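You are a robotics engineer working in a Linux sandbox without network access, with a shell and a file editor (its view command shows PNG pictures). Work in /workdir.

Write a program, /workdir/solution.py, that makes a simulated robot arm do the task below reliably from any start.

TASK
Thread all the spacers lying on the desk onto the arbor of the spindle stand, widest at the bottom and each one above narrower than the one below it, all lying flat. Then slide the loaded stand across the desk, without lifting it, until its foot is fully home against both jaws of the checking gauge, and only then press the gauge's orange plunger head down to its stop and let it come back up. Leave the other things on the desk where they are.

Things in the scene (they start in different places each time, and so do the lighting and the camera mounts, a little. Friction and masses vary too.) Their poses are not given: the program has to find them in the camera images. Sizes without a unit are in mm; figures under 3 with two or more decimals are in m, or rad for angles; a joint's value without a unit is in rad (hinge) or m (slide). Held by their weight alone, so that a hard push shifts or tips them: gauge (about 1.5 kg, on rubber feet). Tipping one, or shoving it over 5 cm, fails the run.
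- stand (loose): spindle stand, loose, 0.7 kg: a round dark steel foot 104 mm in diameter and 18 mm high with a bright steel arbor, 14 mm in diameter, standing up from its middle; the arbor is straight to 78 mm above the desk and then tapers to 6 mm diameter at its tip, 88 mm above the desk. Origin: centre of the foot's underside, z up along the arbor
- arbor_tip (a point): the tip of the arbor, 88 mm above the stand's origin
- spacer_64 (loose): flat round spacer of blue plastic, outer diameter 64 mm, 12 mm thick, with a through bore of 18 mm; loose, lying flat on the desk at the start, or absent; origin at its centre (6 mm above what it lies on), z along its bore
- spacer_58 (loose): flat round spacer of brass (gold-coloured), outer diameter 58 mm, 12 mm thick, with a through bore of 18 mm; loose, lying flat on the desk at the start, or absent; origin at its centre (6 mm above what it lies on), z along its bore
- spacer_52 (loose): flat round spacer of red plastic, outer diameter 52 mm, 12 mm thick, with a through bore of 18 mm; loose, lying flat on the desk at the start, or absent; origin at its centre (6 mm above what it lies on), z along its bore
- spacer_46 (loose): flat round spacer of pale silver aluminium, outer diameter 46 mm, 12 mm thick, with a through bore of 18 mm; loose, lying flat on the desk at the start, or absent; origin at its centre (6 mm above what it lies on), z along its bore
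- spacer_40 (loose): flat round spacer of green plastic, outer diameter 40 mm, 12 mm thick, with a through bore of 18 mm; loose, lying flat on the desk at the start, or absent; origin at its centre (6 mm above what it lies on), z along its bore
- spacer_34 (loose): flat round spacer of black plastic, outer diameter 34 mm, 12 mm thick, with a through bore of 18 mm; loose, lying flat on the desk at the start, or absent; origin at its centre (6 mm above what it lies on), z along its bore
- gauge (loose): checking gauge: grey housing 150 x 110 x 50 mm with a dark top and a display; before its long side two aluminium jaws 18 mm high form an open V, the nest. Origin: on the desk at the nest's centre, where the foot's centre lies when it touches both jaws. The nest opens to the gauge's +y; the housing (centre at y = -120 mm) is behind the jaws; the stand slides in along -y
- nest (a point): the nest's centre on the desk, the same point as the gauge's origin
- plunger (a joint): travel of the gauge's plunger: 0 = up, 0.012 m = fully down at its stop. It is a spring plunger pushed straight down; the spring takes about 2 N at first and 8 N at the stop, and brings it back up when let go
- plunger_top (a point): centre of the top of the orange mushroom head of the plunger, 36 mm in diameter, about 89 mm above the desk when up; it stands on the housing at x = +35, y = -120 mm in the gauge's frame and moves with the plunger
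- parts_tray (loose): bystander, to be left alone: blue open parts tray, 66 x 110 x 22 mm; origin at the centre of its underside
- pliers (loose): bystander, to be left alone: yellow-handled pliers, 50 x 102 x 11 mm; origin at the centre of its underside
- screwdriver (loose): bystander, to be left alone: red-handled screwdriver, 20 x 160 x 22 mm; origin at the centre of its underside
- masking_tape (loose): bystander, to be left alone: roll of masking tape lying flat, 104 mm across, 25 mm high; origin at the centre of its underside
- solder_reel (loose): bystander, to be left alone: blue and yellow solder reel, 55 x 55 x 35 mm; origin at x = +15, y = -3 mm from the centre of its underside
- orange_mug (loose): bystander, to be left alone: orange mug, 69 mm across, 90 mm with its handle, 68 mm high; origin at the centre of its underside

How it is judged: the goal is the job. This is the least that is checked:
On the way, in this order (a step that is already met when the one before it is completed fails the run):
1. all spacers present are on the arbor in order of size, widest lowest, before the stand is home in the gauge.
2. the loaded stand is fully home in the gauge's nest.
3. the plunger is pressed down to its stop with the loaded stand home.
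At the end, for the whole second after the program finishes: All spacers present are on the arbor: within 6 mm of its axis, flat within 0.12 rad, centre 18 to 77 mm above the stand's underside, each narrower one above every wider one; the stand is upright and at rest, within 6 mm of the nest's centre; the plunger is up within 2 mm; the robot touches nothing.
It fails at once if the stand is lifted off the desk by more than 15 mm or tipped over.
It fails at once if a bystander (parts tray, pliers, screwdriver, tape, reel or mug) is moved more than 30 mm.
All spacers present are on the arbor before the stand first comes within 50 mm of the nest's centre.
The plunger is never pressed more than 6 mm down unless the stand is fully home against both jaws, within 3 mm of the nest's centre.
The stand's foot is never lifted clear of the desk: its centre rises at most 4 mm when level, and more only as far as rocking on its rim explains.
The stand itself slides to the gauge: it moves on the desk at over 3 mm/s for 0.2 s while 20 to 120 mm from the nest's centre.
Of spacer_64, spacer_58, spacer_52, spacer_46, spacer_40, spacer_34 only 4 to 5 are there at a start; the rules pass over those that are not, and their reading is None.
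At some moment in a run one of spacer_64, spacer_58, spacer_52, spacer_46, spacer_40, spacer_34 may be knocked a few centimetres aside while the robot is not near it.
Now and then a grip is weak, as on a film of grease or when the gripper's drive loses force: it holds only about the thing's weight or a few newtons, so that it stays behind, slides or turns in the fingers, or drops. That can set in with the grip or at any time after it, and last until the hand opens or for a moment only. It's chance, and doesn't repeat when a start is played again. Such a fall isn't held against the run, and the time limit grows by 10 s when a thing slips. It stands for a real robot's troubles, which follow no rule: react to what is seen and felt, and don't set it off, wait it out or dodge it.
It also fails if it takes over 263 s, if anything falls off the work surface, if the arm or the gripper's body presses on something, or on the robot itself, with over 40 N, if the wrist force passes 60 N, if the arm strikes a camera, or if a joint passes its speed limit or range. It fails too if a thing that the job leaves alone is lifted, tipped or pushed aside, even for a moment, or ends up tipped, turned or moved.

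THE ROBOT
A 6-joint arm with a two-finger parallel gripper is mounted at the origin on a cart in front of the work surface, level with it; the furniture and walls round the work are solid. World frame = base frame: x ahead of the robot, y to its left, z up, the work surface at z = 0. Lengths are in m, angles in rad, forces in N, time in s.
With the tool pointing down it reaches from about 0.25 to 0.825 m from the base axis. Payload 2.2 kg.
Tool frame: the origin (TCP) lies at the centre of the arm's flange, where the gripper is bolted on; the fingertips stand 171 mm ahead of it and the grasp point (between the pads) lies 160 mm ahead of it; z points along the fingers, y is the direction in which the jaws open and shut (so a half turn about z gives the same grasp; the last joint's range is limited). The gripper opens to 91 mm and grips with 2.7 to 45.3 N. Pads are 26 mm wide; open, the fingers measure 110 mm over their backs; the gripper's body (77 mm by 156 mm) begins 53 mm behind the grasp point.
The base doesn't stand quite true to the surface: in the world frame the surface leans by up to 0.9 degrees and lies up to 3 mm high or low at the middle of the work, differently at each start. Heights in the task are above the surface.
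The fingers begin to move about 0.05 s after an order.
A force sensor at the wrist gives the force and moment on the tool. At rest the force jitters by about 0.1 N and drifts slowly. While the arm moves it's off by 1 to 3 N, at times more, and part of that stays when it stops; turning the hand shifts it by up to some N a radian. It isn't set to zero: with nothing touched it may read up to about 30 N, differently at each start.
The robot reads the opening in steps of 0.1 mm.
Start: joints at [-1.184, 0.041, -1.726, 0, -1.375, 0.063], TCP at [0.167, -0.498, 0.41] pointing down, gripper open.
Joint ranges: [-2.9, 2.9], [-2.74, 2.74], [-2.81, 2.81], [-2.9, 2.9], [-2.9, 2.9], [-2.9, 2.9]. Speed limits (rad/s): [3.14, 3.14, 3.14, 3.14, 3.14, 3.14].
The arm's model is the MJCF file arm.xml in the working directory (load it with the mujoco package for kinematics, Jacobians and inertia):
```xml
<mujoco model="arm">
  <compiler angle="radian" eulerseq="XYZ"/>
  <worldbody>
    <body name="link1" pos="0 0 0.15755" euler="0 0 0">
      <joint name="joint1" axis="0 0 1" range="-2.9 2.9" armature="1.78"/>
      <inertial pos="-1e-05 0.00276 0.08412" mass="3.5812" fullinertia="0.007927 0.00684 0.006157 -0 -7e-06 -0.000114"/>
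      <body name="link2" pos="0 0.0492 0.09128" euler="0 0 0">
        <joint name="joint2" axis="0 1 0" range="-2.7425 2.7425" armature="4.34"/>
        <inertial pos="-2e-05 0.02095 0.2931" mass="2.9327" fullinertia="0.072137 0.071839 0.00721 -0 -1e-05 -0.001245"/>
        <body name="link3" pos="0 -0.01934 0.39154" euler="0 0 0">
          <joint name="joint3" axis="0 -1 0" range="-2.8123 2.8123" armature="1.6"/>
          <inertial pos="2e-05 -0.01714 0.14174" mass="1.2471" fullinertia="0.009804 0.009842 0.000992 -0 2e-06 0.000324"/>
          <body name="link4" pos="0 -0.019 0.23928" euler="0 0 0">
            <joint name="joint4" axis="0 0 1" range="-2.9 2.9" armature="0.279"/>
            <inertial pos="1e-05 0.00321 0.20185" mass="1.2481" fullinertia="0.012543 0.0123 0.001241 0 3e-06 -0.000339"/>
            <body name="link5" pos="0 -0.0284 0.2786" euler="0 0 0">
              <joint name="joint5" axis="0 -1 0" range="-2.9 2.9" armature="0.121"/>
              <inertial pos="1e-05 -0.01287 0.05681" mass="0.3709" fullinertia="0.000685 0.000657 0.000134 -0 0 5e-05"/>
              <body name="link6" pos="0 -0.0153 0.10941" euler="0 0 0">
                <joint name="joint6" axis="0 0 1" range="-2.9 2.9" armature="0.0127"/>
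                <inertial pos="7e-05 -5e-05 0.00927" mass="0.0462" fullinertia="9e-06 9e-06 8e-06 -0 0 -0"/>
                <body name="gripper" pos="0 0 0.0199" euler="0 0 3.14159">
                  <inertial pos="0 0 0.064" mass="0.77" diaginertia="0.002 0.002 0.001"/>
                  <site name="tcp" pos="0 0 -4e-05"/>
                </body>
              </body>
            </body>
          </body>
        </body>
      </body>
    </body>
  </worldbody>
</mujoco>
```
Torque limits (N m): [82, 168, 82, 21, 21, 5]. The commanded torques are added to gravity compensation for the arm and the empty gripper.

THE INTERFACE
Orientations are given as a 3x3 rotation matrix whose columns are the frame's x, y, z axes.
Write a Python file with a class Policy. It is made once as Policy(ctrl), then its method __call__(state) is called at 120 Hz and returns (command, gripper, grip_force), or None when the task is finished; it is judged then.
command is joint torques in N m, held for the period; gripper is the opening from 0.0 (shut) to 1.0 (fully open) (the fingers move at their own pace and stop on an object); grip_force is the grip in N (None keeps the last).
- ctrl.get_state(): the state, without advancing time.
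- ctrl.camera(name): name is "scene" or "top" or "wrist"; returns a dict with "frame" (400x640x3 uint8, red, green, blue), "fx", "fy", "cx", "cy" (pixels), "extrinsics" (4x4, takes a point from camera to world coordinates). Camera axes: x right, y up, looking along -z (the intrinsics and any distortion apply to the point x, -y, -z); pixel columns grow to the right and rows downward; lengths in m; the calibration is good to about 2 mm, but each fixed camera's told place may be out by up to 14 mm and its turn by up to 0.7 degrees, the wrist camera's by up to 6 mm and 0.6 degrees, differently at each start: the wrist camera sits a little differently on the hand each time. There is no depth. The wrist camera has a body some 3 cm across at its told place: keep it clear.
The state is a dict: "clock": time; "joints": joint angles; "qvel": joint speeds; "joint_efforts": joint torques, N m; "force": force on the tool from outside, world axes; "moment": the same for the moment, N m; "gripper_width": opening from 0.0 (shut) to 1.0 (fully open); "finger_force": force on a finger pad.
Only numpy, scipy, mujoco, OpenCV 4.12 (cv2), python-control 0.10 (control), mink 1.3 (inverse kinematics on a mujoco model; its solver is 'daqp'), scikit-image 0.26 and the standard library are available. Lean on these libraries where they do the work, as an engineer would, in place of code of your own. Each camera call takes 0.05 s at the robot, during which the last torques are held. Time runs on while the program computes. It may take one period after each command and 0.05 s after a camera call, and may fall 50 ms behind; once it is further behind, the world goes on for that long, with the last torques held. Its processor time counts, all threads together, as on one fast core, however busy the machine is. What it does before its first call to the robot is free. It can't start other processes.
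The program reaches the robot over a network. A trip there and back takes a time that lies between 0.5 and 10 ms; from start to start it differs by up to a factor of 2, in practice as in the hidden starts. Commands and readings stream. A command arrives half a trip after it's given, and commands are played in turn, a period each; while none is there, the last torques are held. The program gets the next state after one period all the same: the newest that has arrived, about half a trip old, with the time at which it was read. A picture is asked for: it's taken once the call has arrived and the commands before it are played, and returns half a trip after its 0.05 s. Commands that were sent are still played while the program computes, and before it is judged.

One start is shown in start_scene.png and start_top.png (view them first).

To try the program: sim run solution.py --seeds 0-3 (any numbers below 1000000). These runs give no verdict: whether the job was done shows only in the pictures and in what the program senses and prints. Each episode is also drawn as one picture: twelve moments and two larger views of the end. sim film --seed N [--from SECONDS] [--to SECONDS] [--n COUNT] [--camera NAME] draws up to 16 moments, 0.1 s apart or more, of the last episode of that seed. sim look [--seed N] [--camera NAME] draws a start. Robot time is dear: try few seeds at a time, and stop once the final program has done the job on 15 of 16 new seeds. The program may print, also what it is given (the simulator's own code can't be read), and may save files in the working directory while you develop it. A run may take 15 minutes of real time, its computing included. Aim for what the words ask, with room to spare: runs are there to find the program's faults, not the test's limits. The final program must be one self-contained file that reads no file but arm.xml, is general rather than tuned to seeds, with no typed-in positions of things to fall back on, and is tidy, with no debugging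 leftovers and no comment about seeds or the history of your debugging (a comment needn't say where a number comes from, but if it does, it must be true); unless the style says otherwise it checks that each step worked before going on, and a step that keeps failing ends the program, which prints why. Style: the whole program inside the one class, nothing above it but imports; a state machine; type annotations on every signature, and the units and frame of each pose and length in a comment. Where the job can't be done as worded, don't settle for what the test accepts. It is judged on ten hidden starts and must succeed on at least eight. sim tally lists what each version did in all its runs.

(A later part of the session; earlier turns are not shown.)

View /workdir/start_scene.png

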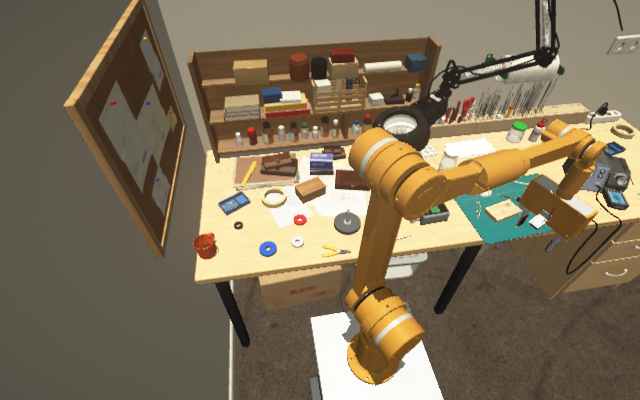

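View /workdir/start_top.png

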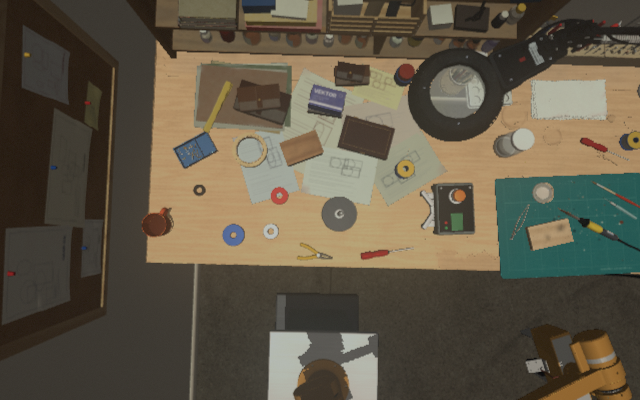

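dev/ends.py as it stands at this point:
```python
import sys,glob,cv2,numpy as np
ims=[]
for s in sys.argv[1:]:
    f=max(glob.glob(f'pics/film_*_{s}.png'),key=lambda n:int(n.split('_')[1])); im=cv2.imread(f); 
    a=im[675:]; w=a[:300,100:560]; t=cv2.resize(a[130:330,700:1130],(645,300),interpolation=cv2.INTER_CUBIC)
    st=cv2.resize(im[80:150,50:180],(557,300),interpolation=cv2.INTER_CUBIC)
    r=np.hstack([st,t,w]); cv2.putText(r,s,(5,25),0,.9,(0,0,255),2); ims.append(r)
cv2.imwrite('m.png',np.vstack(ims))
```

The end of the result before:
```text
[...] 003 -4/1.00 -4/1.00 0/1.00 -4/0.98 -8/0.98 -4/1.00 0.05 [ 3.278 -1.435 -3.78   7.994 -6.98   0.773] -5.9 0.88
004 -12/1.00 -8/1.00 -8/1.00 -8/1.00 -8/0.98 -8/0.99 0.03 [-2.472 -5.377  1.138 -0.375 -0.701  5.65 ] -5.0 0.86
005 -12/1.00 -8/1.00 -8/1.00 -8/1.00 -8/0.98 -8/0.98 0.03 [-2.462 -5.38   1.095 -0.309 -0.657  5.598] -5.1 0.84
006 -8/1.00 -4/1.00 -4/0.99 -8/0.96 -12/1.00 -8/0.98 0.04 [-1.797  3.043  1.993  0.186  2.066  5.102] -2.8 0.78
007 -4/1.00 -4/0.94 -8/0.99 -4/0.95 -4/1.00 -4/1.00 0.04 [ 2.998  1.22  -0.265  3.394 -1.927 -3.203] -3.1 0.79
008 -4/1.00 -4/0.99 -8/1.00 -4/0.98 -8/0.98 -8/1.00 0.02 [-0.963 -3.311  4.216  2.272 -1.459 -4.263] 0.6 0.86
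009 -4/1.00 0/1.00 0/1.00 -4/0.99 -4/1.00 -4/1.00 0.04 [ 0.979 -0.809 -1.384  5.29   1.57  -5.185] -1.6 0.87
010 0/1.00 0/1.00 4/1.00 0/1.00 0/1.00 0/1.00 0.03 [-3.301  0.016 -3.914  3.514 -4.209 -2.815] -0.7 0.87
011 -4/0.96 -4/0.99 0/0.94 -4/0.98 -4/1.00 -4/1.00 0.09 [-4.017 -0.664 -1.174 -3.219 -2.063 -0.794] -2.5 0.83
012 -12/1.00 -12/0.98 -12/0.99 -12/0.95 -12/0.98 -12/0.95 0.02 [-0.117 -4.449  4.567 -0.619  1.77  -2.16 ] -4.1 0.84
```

```bash
cd /workdir; sim run solution.py --seeds 102,104-106 | grep -v drawn && python dev/ends.py 102 104 105 106
```

View /workdir/m.png

```text
seed 102: ran (116.6 s, 2.15 s of it while the program computed)
  peaks (forces smoothed over 0.04 s; joint_speed as a share of its limit): {'wrist_N': 15.51, 'joint_speed': 0.74}
  printed:
    Done: 4 spacers threaded, stand home, plunger pressed and up.
seed 104: ran (129.16 s, 1.95 s of it while the program computed)
  peaks (forces smoothed over 0.04 s; joint_speed as a share of its limit): {'wrist_N': 15.21, 'joint_speed': 0.74}
  printed:
    Done: 5 spacers threaded, stand home, plunger pressed and up.
seed 105: ran (129.57 s, 2.27 s of it while the program computed)
  peaks (forces smoothed over 0.04 s; joint_speed as a share of its limit): {'wrist_N': 15.29, 'joint_speed': 0.74}
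  printed:
    44.5 s: spacer 52 has moved; trying again
    Done: 5 spacers threaded, stand home, plunger pressed and up.
seed 106: ran (117.47 s, 2.08 s of it while the program computed)
  peaks (forces smoothed over 0.04 s; joint_speed as a share of its limit): {'wrist_N': 15.43, 'joint_speed': 0.73}
  printed:
    Done: 4 spacers threaded, stand home, plunger pressed and up.
4 run
```

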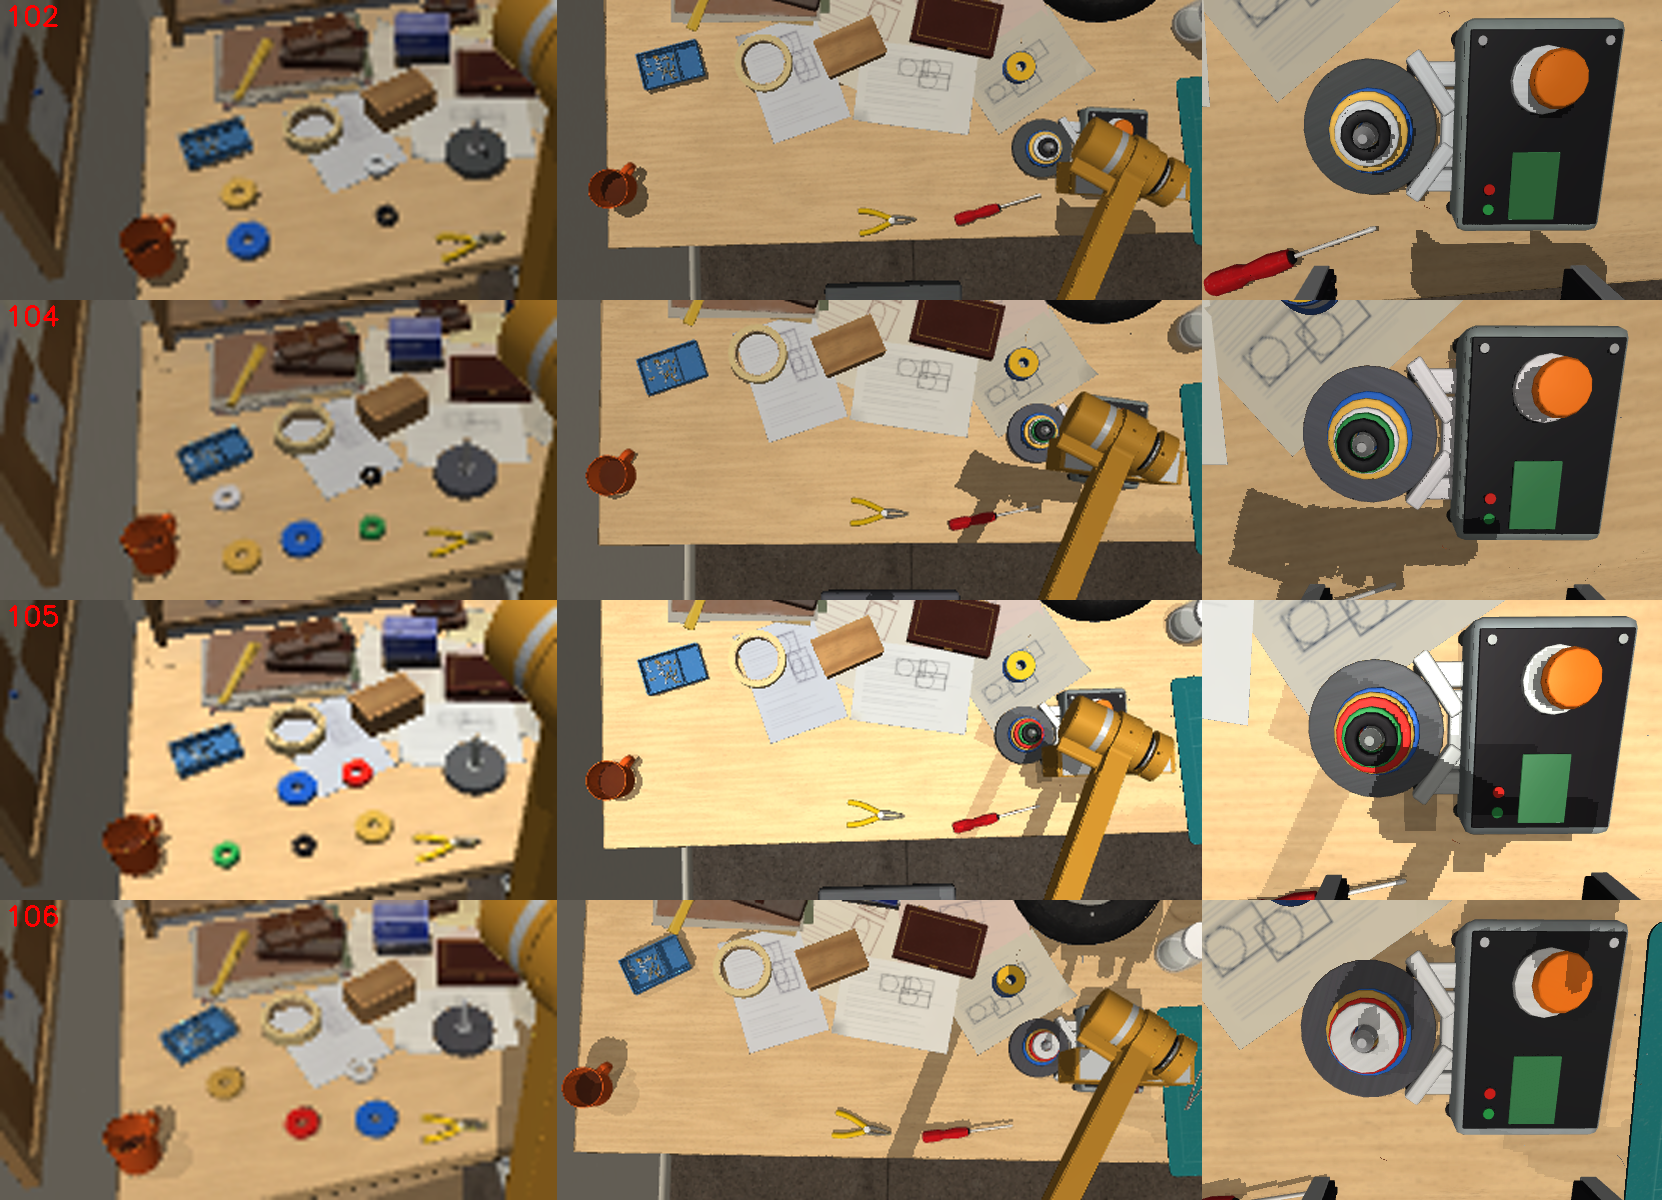

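```bash
cd /workdir; sim run solution.py --seeds 107-110 | grep -v drawn && python dev/ends.py 107 108 109 110
```

View /workdir/m.png

```text
seed 107: ran (121.64 s, 2.16 s of it while the program computed)
  peaks (forces smoothed over 0.04 s; joint_speed as a share of its limit): {'wrist_N': 15.1, 'joint_speed': 0.73}
  printed:
    Done: 4 spacers threaded, stand home, plunger pressed and up.
seed 108: ran (137.53 s, 2.08 s of it while the program computed)
  peaks (forces smoothed over 0.04 s; joint_speed as a share of its limit): {'wrist_N': 15.07, 'joint_speed': 0.75}
  printed:
    52.5 s: spacer 46 slipped from the fingers; trying again
    Done: 5 spacers threaded, stand home, plunger pressed and up.
seed 109: ran (130.17 s, 2.08 s of it while the program computed)
  peaks (forces smoothed over 0.04 s; joint_speed as a share of its limit): {'wrist_N': 15.43, 'joint_speed': 0.73}
  printed:
    Done: 5 spacers threaded, stand home, plunger pressed and up.
seed 110: ran (133.33 s, 2.23 s of it while the program computed)
  peaks (forces smoothed over 0.04 s; joint_speed as a share of its limit): {'wrist_N': 15.07, 'joint_speed': 0.75}
  printed:
    47.0 s: spacer 52 has moved; trying again
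    Done: 5 spacers threaded, stand home, plunger pressed and up.
4 run
```

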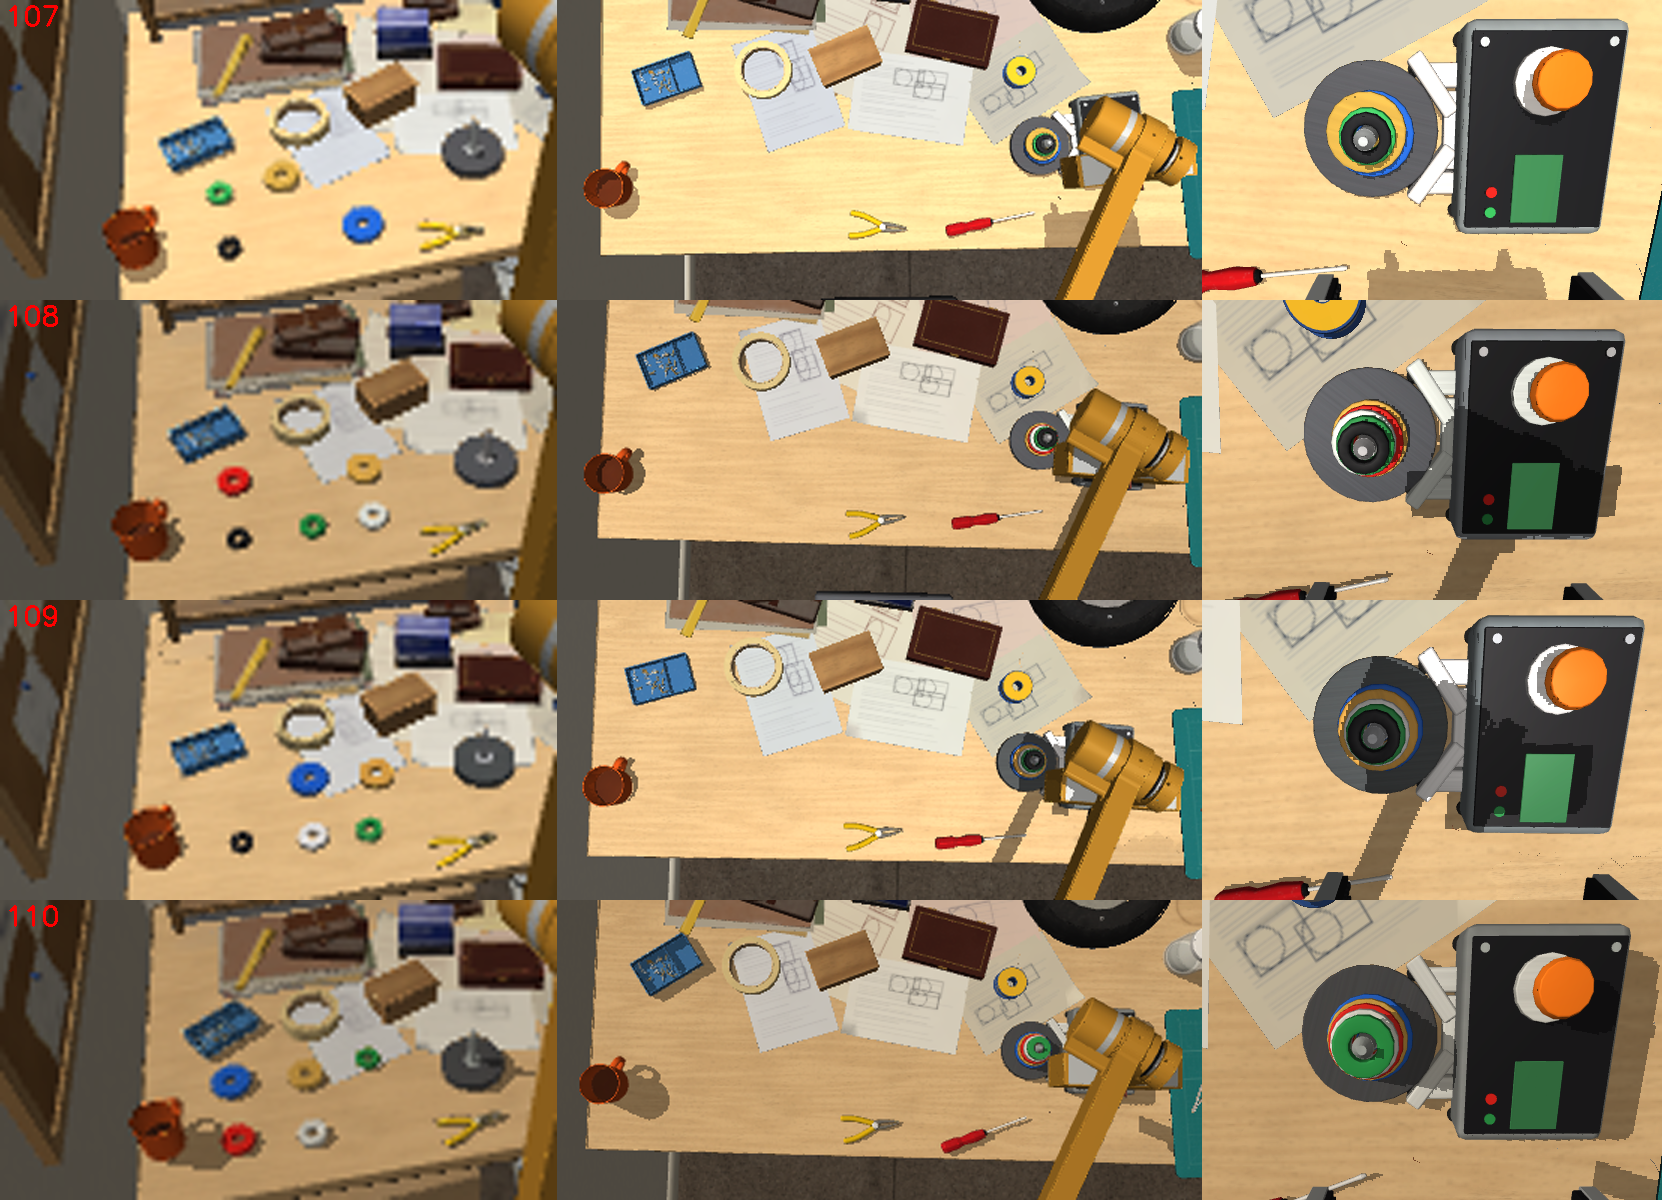

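```bash
cd /workdir; f=$(sim film --seed 108 --from 0 --to 137 --n 4 --camera top | awk '{print $2}'); cp $f m2.png; sim run solution.py --seeds 111-114 | grep -v drawn && python dev/ends.py 111 112 113 114
```

View /workdir/m.png

View /workdir/m2.png

```text
seed 111: ran (133.05 s, 2.11 s of it while the program computed)
  peaks (forces smoothed over 0.04 s; joint_speed as a share of its limit): {'wrist_N': 15.38, 'joint_speed': 0.73}
  printed:
    Done: 5 spacers threaded, stand home, plunger pressed and up.
seed 112: ran (118.67 s, 2.31 s of it while the program computed)
  peaks (forces smoothed over 0.04 s; joint_speed as a share of its limit): {'wrist_N': 15.57, 'joint_speed': 0.75}
  printed:
    Done: 4 spacers threaded, stand home, plunger pressed and up.
seed 113: ran (121.18 s, 2.1 s of it while the program computed)
  peaks (forces smoothed over 0.04 s; joint_speed as a share of its limit): {'wrist_N': 15.67, 'joint_speed': 0.74}
  printed:
    Done: 4 spacers threaded, stand home, plunger pressed and up.
seed 114: ran (117.07 s, 2.09 s of it while the program computed)
  peaks (forces smoothed over 0.04 s; joint_speed as a share of its limit): {'wrist_N': 15.65, 'joint_speed': 0.73}
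  printed:
    Done: 4 spacers threaded, stand home, plunger pressed and up.
4 run
```

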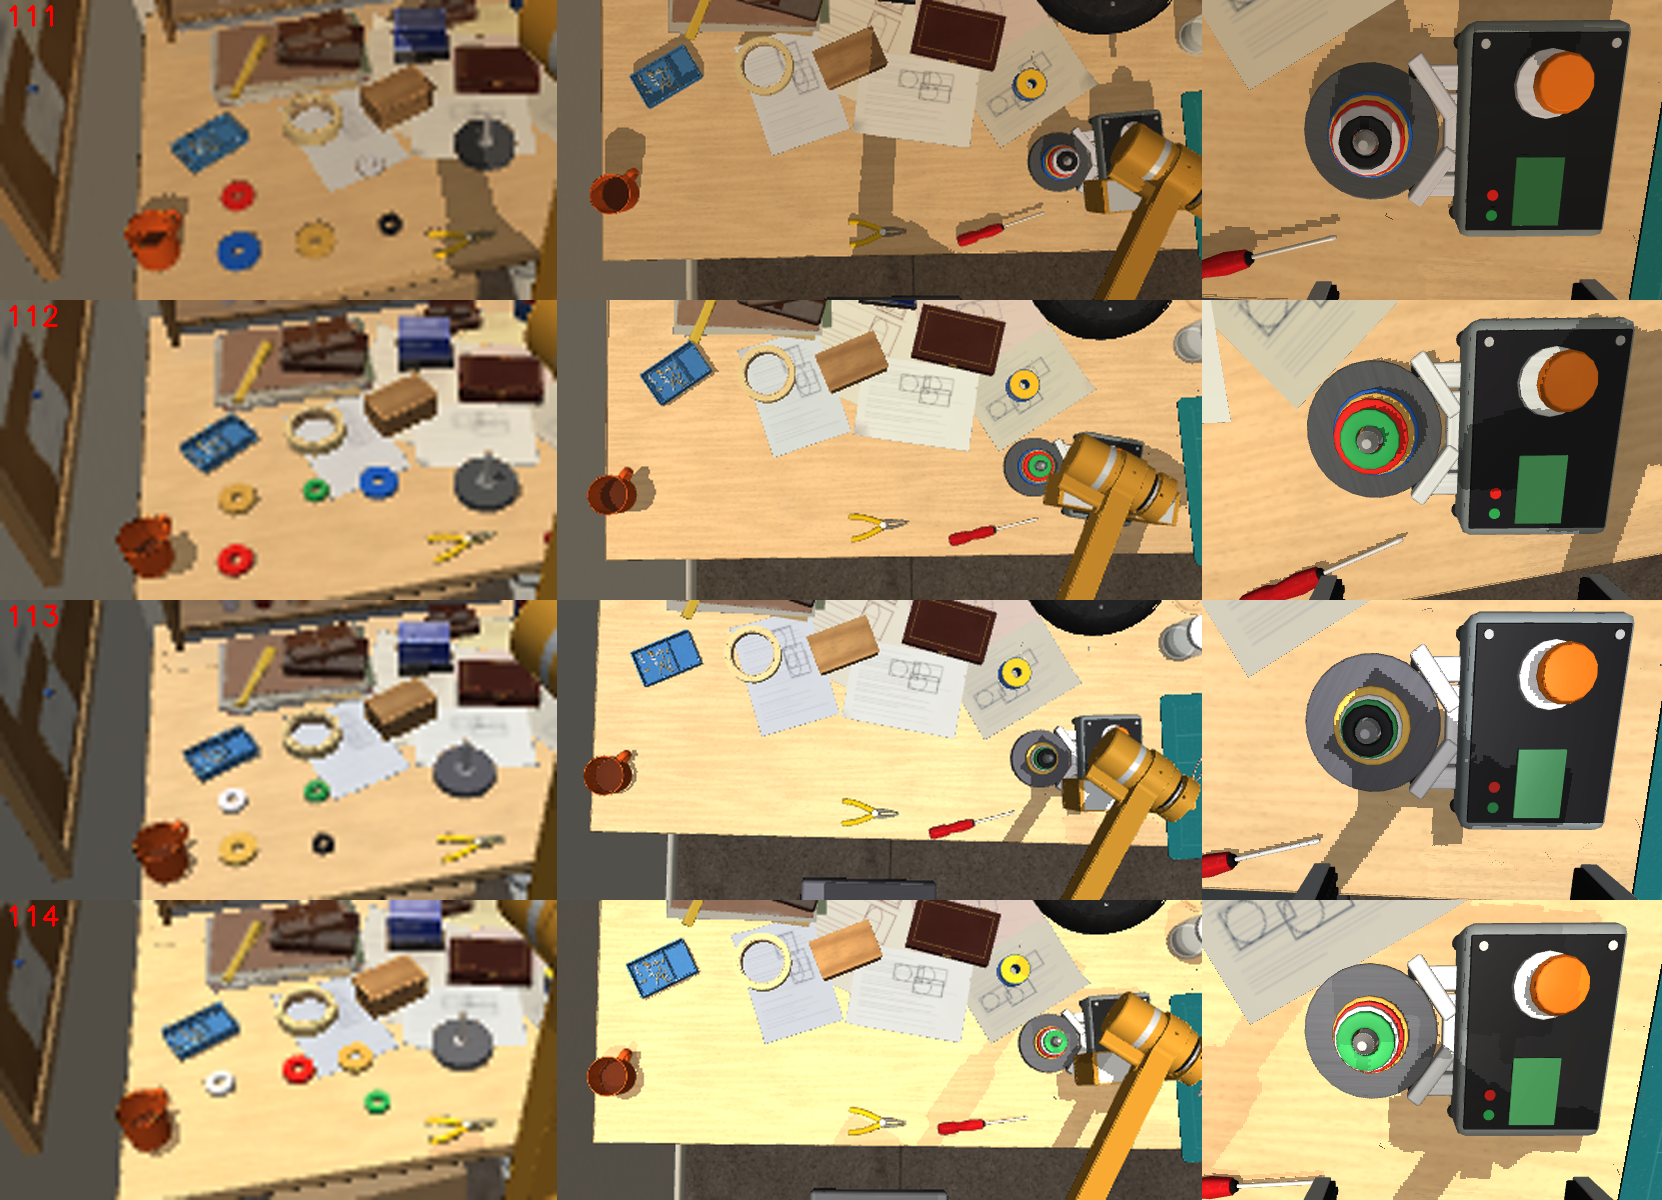

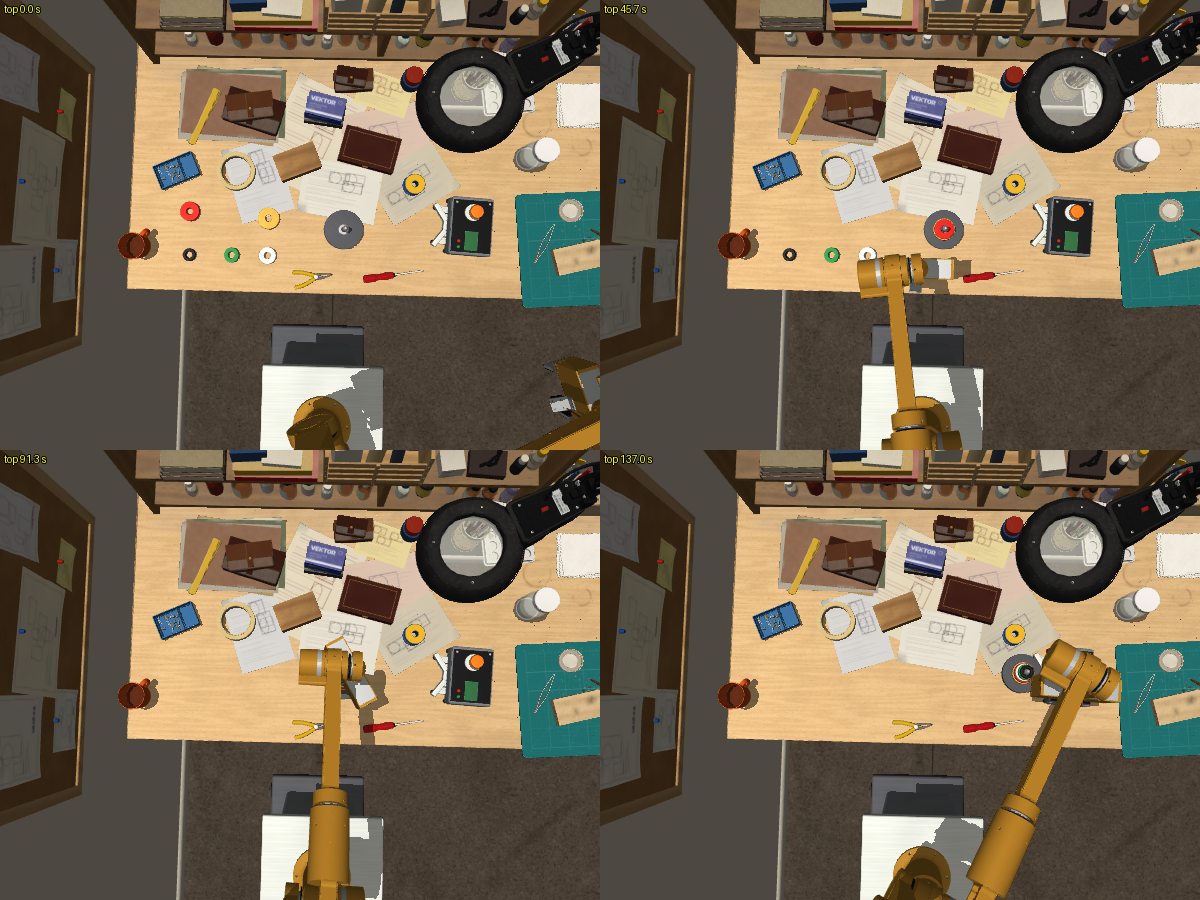

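```bash
cd /workdir; sim run solution.py --seeds 115-119 | grep -v drawn && python dev/ends.py 115 116 117 118 119; sim tally
```

View /workdir/m.png

```text
seed 115: ran (129.86 s, 2.05 s of it while the program computed)
  peaks (forces smoothed over 0.04 s; joint_speed as a share of its limit): {'wrist_N': 15.16, 'joint_speed': 0.75}
  printed:
    Done: 5 spacers threaded, stand home, plunger pressed and up.
seed 116: ran (114.72 s, 2.16 s of it while the program computed)
  peaks (forces smoothed over 0.04 s; joint_speed as a share of its limit): {'wrist_N': 15.14, 'joint_speed': 0.74}
  printed:
    Done: 4 spacers threaded, stand home, plunger pressed and up.
seed 117: ran (129.41 s, 2.14 s of it while the program computed)
  peaks (forces smoothed over 0.04 s; joint_speed as a share of its limit): {'wrist_N': 15.27, 'joint_speed': 0.74}
  printed:
    Done: 5 spacers threaded, stand home, plunger pressed and up.
seed 118: ran (130.65 s, 2.12 s of it while the program computed)
  peaks (forces smoothed over 0.04 s; joint_speed as a share of its limit): {'wrist_N': 15.54, 'joint_speed': 0.74}
  printed:
    32.9 s: spacer 58 has moved; trying again
    Done: 5 spacers threaded, stand home, plunger pressed and up.
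seed 119: ran (117.34 s, 2.08 s of it while the program computed)
  peaks (forces smoothed over 0.04 s; joint_speed as a share of its limit): {'wrist_N': 14.9, 'joint_speed': 0.74}
  printed:
    46.7 s: spacer 40 has moved; trying again
    Done: 4 spacers threaded, stand home, plunger pressed and up.
5 run
version 1, dev/probe.py: 1 runs, on seeds 1; peak wrist force 0 N, highest fall 0 mm, largest shift of a thing to be left alone 0 mm
version 2, dev/explore.py: 1 runs, on seeds 1; peak wrist force 13 N, highest fall 0 mm, largest shift of a thing to be left alone 0 mm
version 3, dev/logged.py: 1 runs, on seeds 1; peak wrist force 16 N, highest fall 0 mm, largest shift of a thing to be left alone 0 mm
version 4, dev/logged.py: 3 runs, on seeds 8,15,20; peak wrist force 16 N, highest fall 1 mm, largest shift of a thing to be left alone 0 mm
version 5, dev/logged.py: 2 runs, on seeds 2,5; peak wrist force 8 N, highest fall 60 mm, largest shift of a thing to be left alone 0 mm
version 6, dev/logged.py: 3 runs, on seeds 1-2,5; peak wrist force 16 N, highest fall 35 mm, largest shift of a thing to be left alone 4 mm
version 7, dev/logged.py: 3 runs, on seeds 4,6-7; peak wrist force 7 N, highest fall 28 mm, largest shift of a thing to be left alone 29 mm
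version 8, dev/logged.py: 1 runs, on seeds 9; peak wrist force 8 N, highest fall 1 mm, largest shift of a thing to be left alone 0 mm
version 9, solution.py: 4 runs, on seeds 100-103; peak wrist force 16 N, highest fall 2 mm, largest shift of a thing to be left alone 0 mm
version 10, dev/logged.py: 1 runs, on seeds 102; peak wrist force 1 N, highest fall 0 mm, largest shift of a thing to be left alone 0 mm
version 11, solution.py as it stands: 17 runs, on seeds 102,104-119; peak wrist force 16 N, highest fall 25 mm, largest shift of a thing to be left alone 0 mm
```

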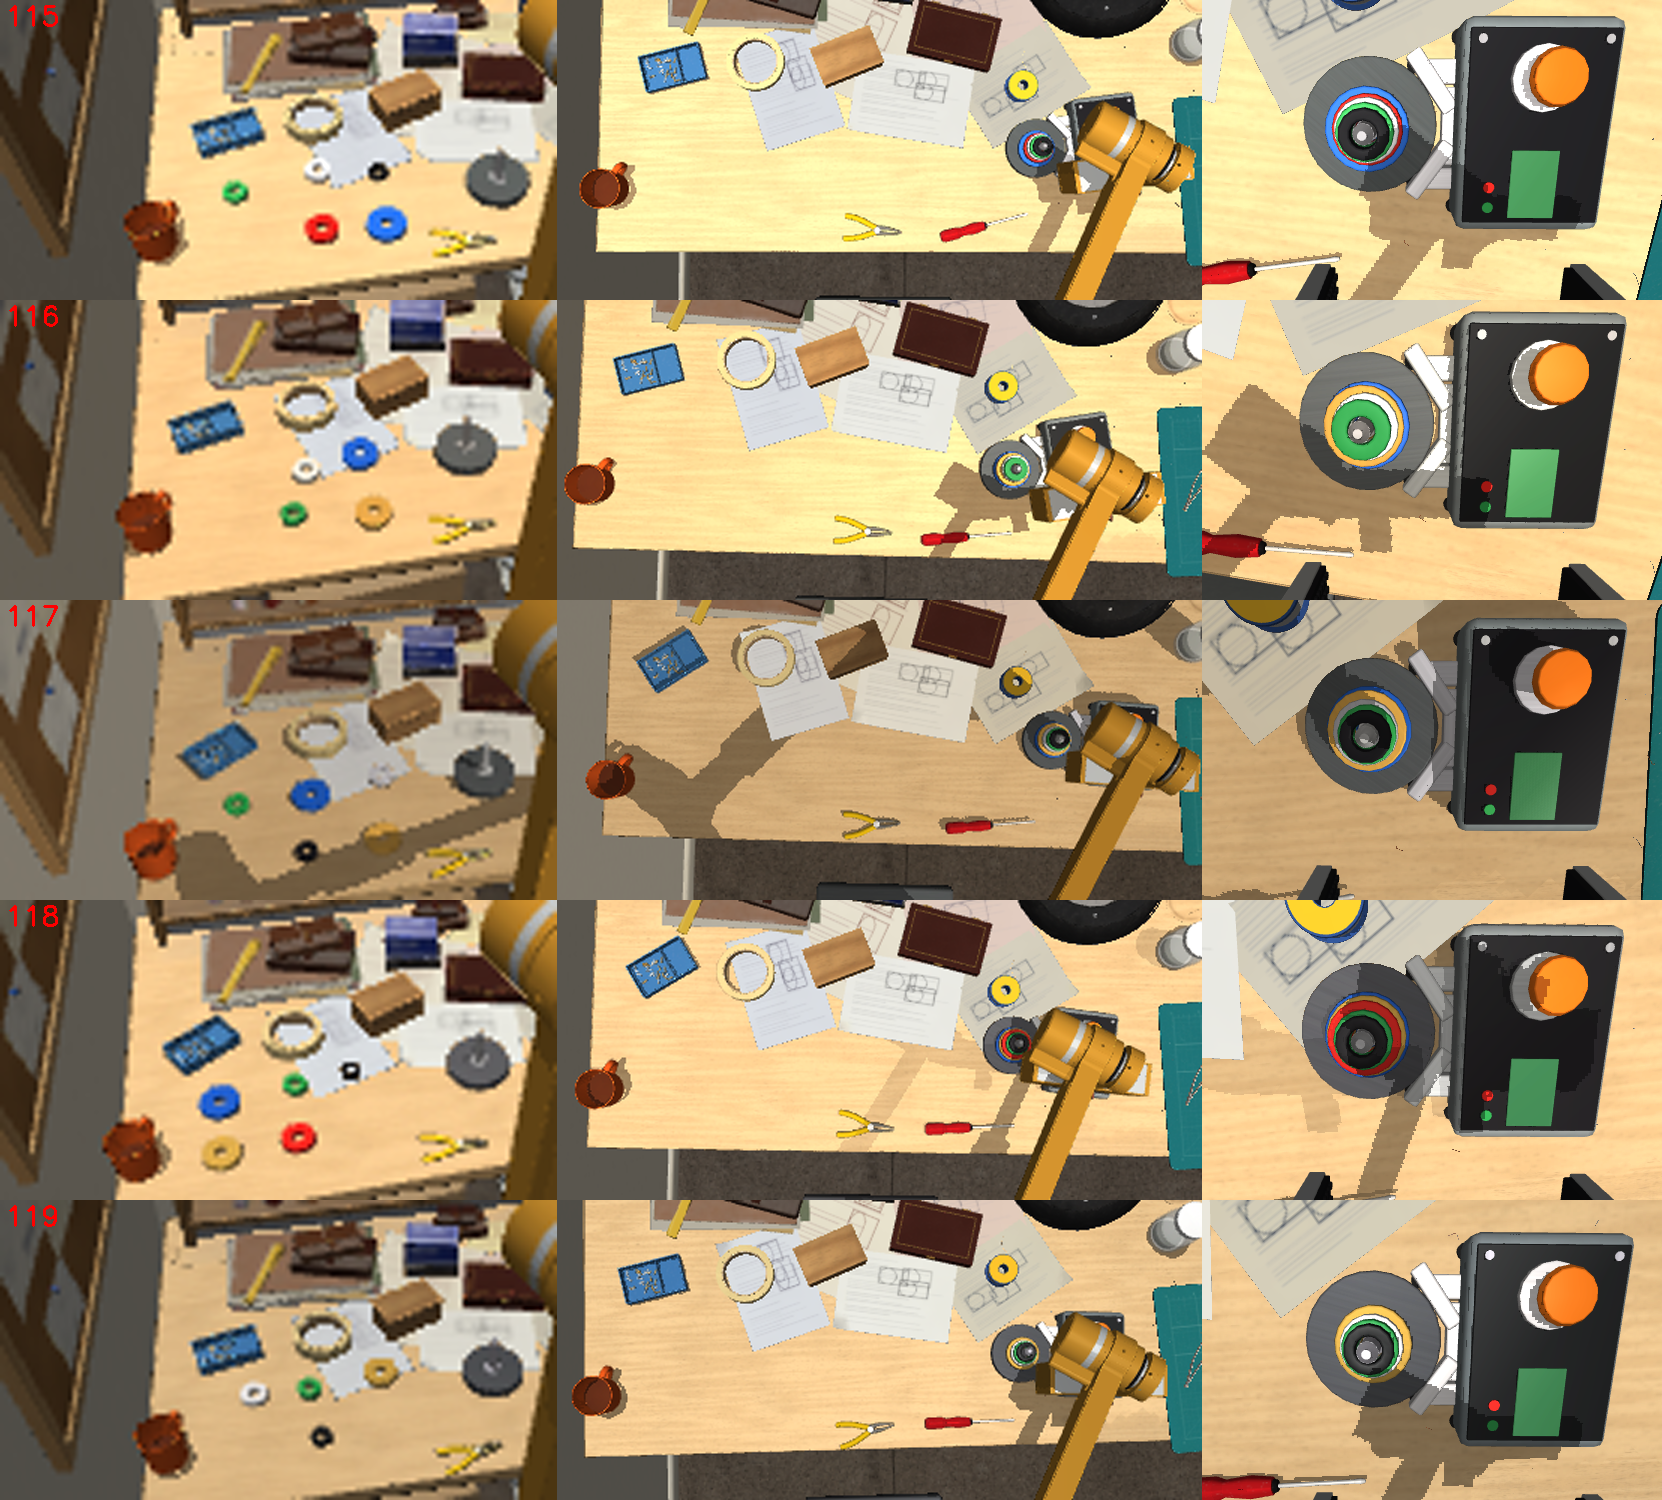

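```bash
cd /workdir; f=$(sim film --seed 7 --from 94 --to 116 --n 16 --camera wrist | awk '{print $2}'); cp $f m.png; grep -n -i -E "seed|debug|print" solution.py; python - <<'E'
import ast
t=ast.parse(open('solution.py').read())
print([type(n).__name__ for n in t.body])
print([n.name for n in ast.walk(t) if isinstance(n,ast.FunctionDef) and (n.returns is None or any(a.annotation is None and a.arg!='self' for a in n.args.args))])
E
```

View /workdir/m.png

```text
225:            print(f"Done: {self.stacked} spacers threaded, stand home, plunger pressed and up.")
227:            print(f"Stopped in {self.state.name}: {failure}")
235:        print(f"{self.clock:.1f} s: {why}; trying again")
622:        prints = np.array([[x, side * y] for x in np.linspace(-1, 1, 9) * (span[0] + 0.004)
635:            points = np.c_[place + prints @ turn.T, np.full(len(prints), self._on_desk(place)[2] + 0.006)]
['Import', 'ImportFrom', 'ImportFrom', 'ImportFrom', 'Import', 'Import', 'Import', 'ImportFrom', 'ImportFrom', 'ClassDef']
[]
```

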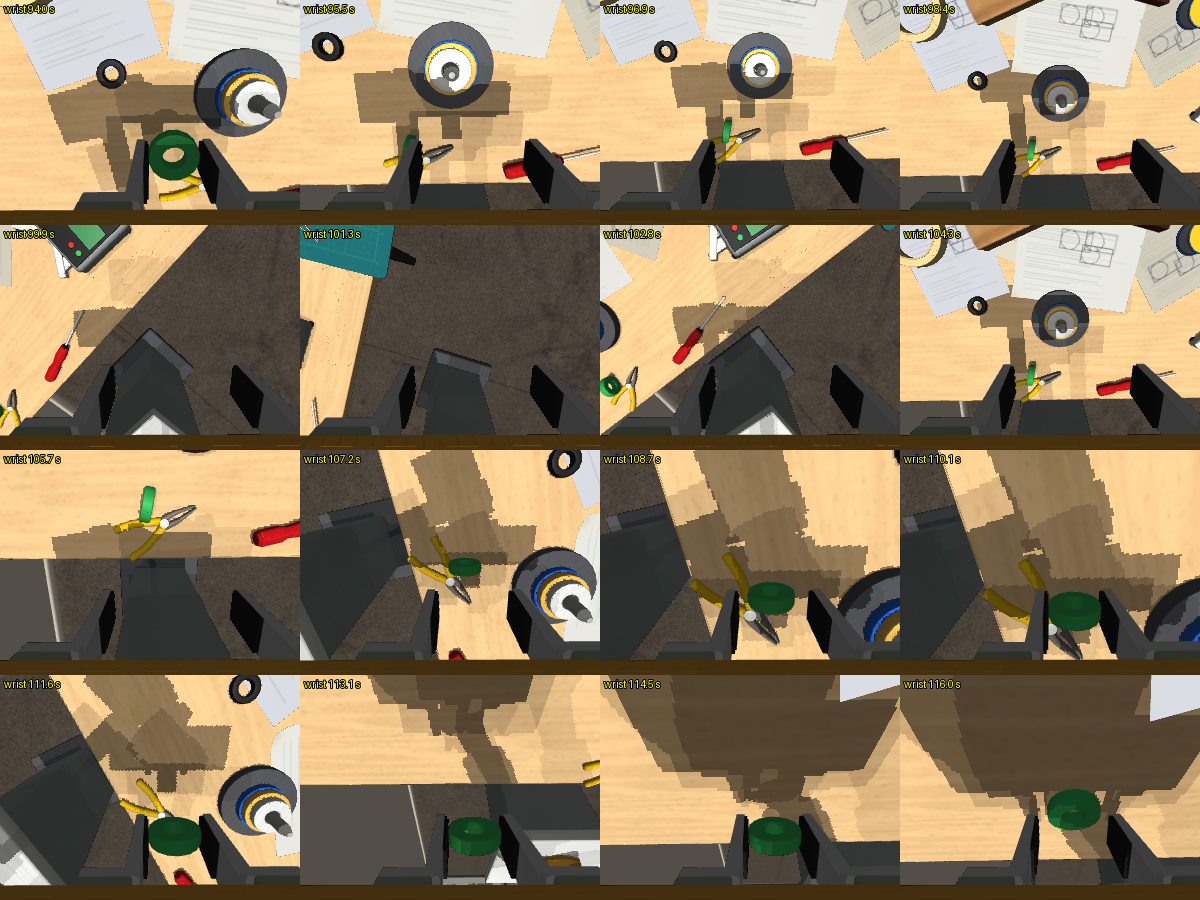

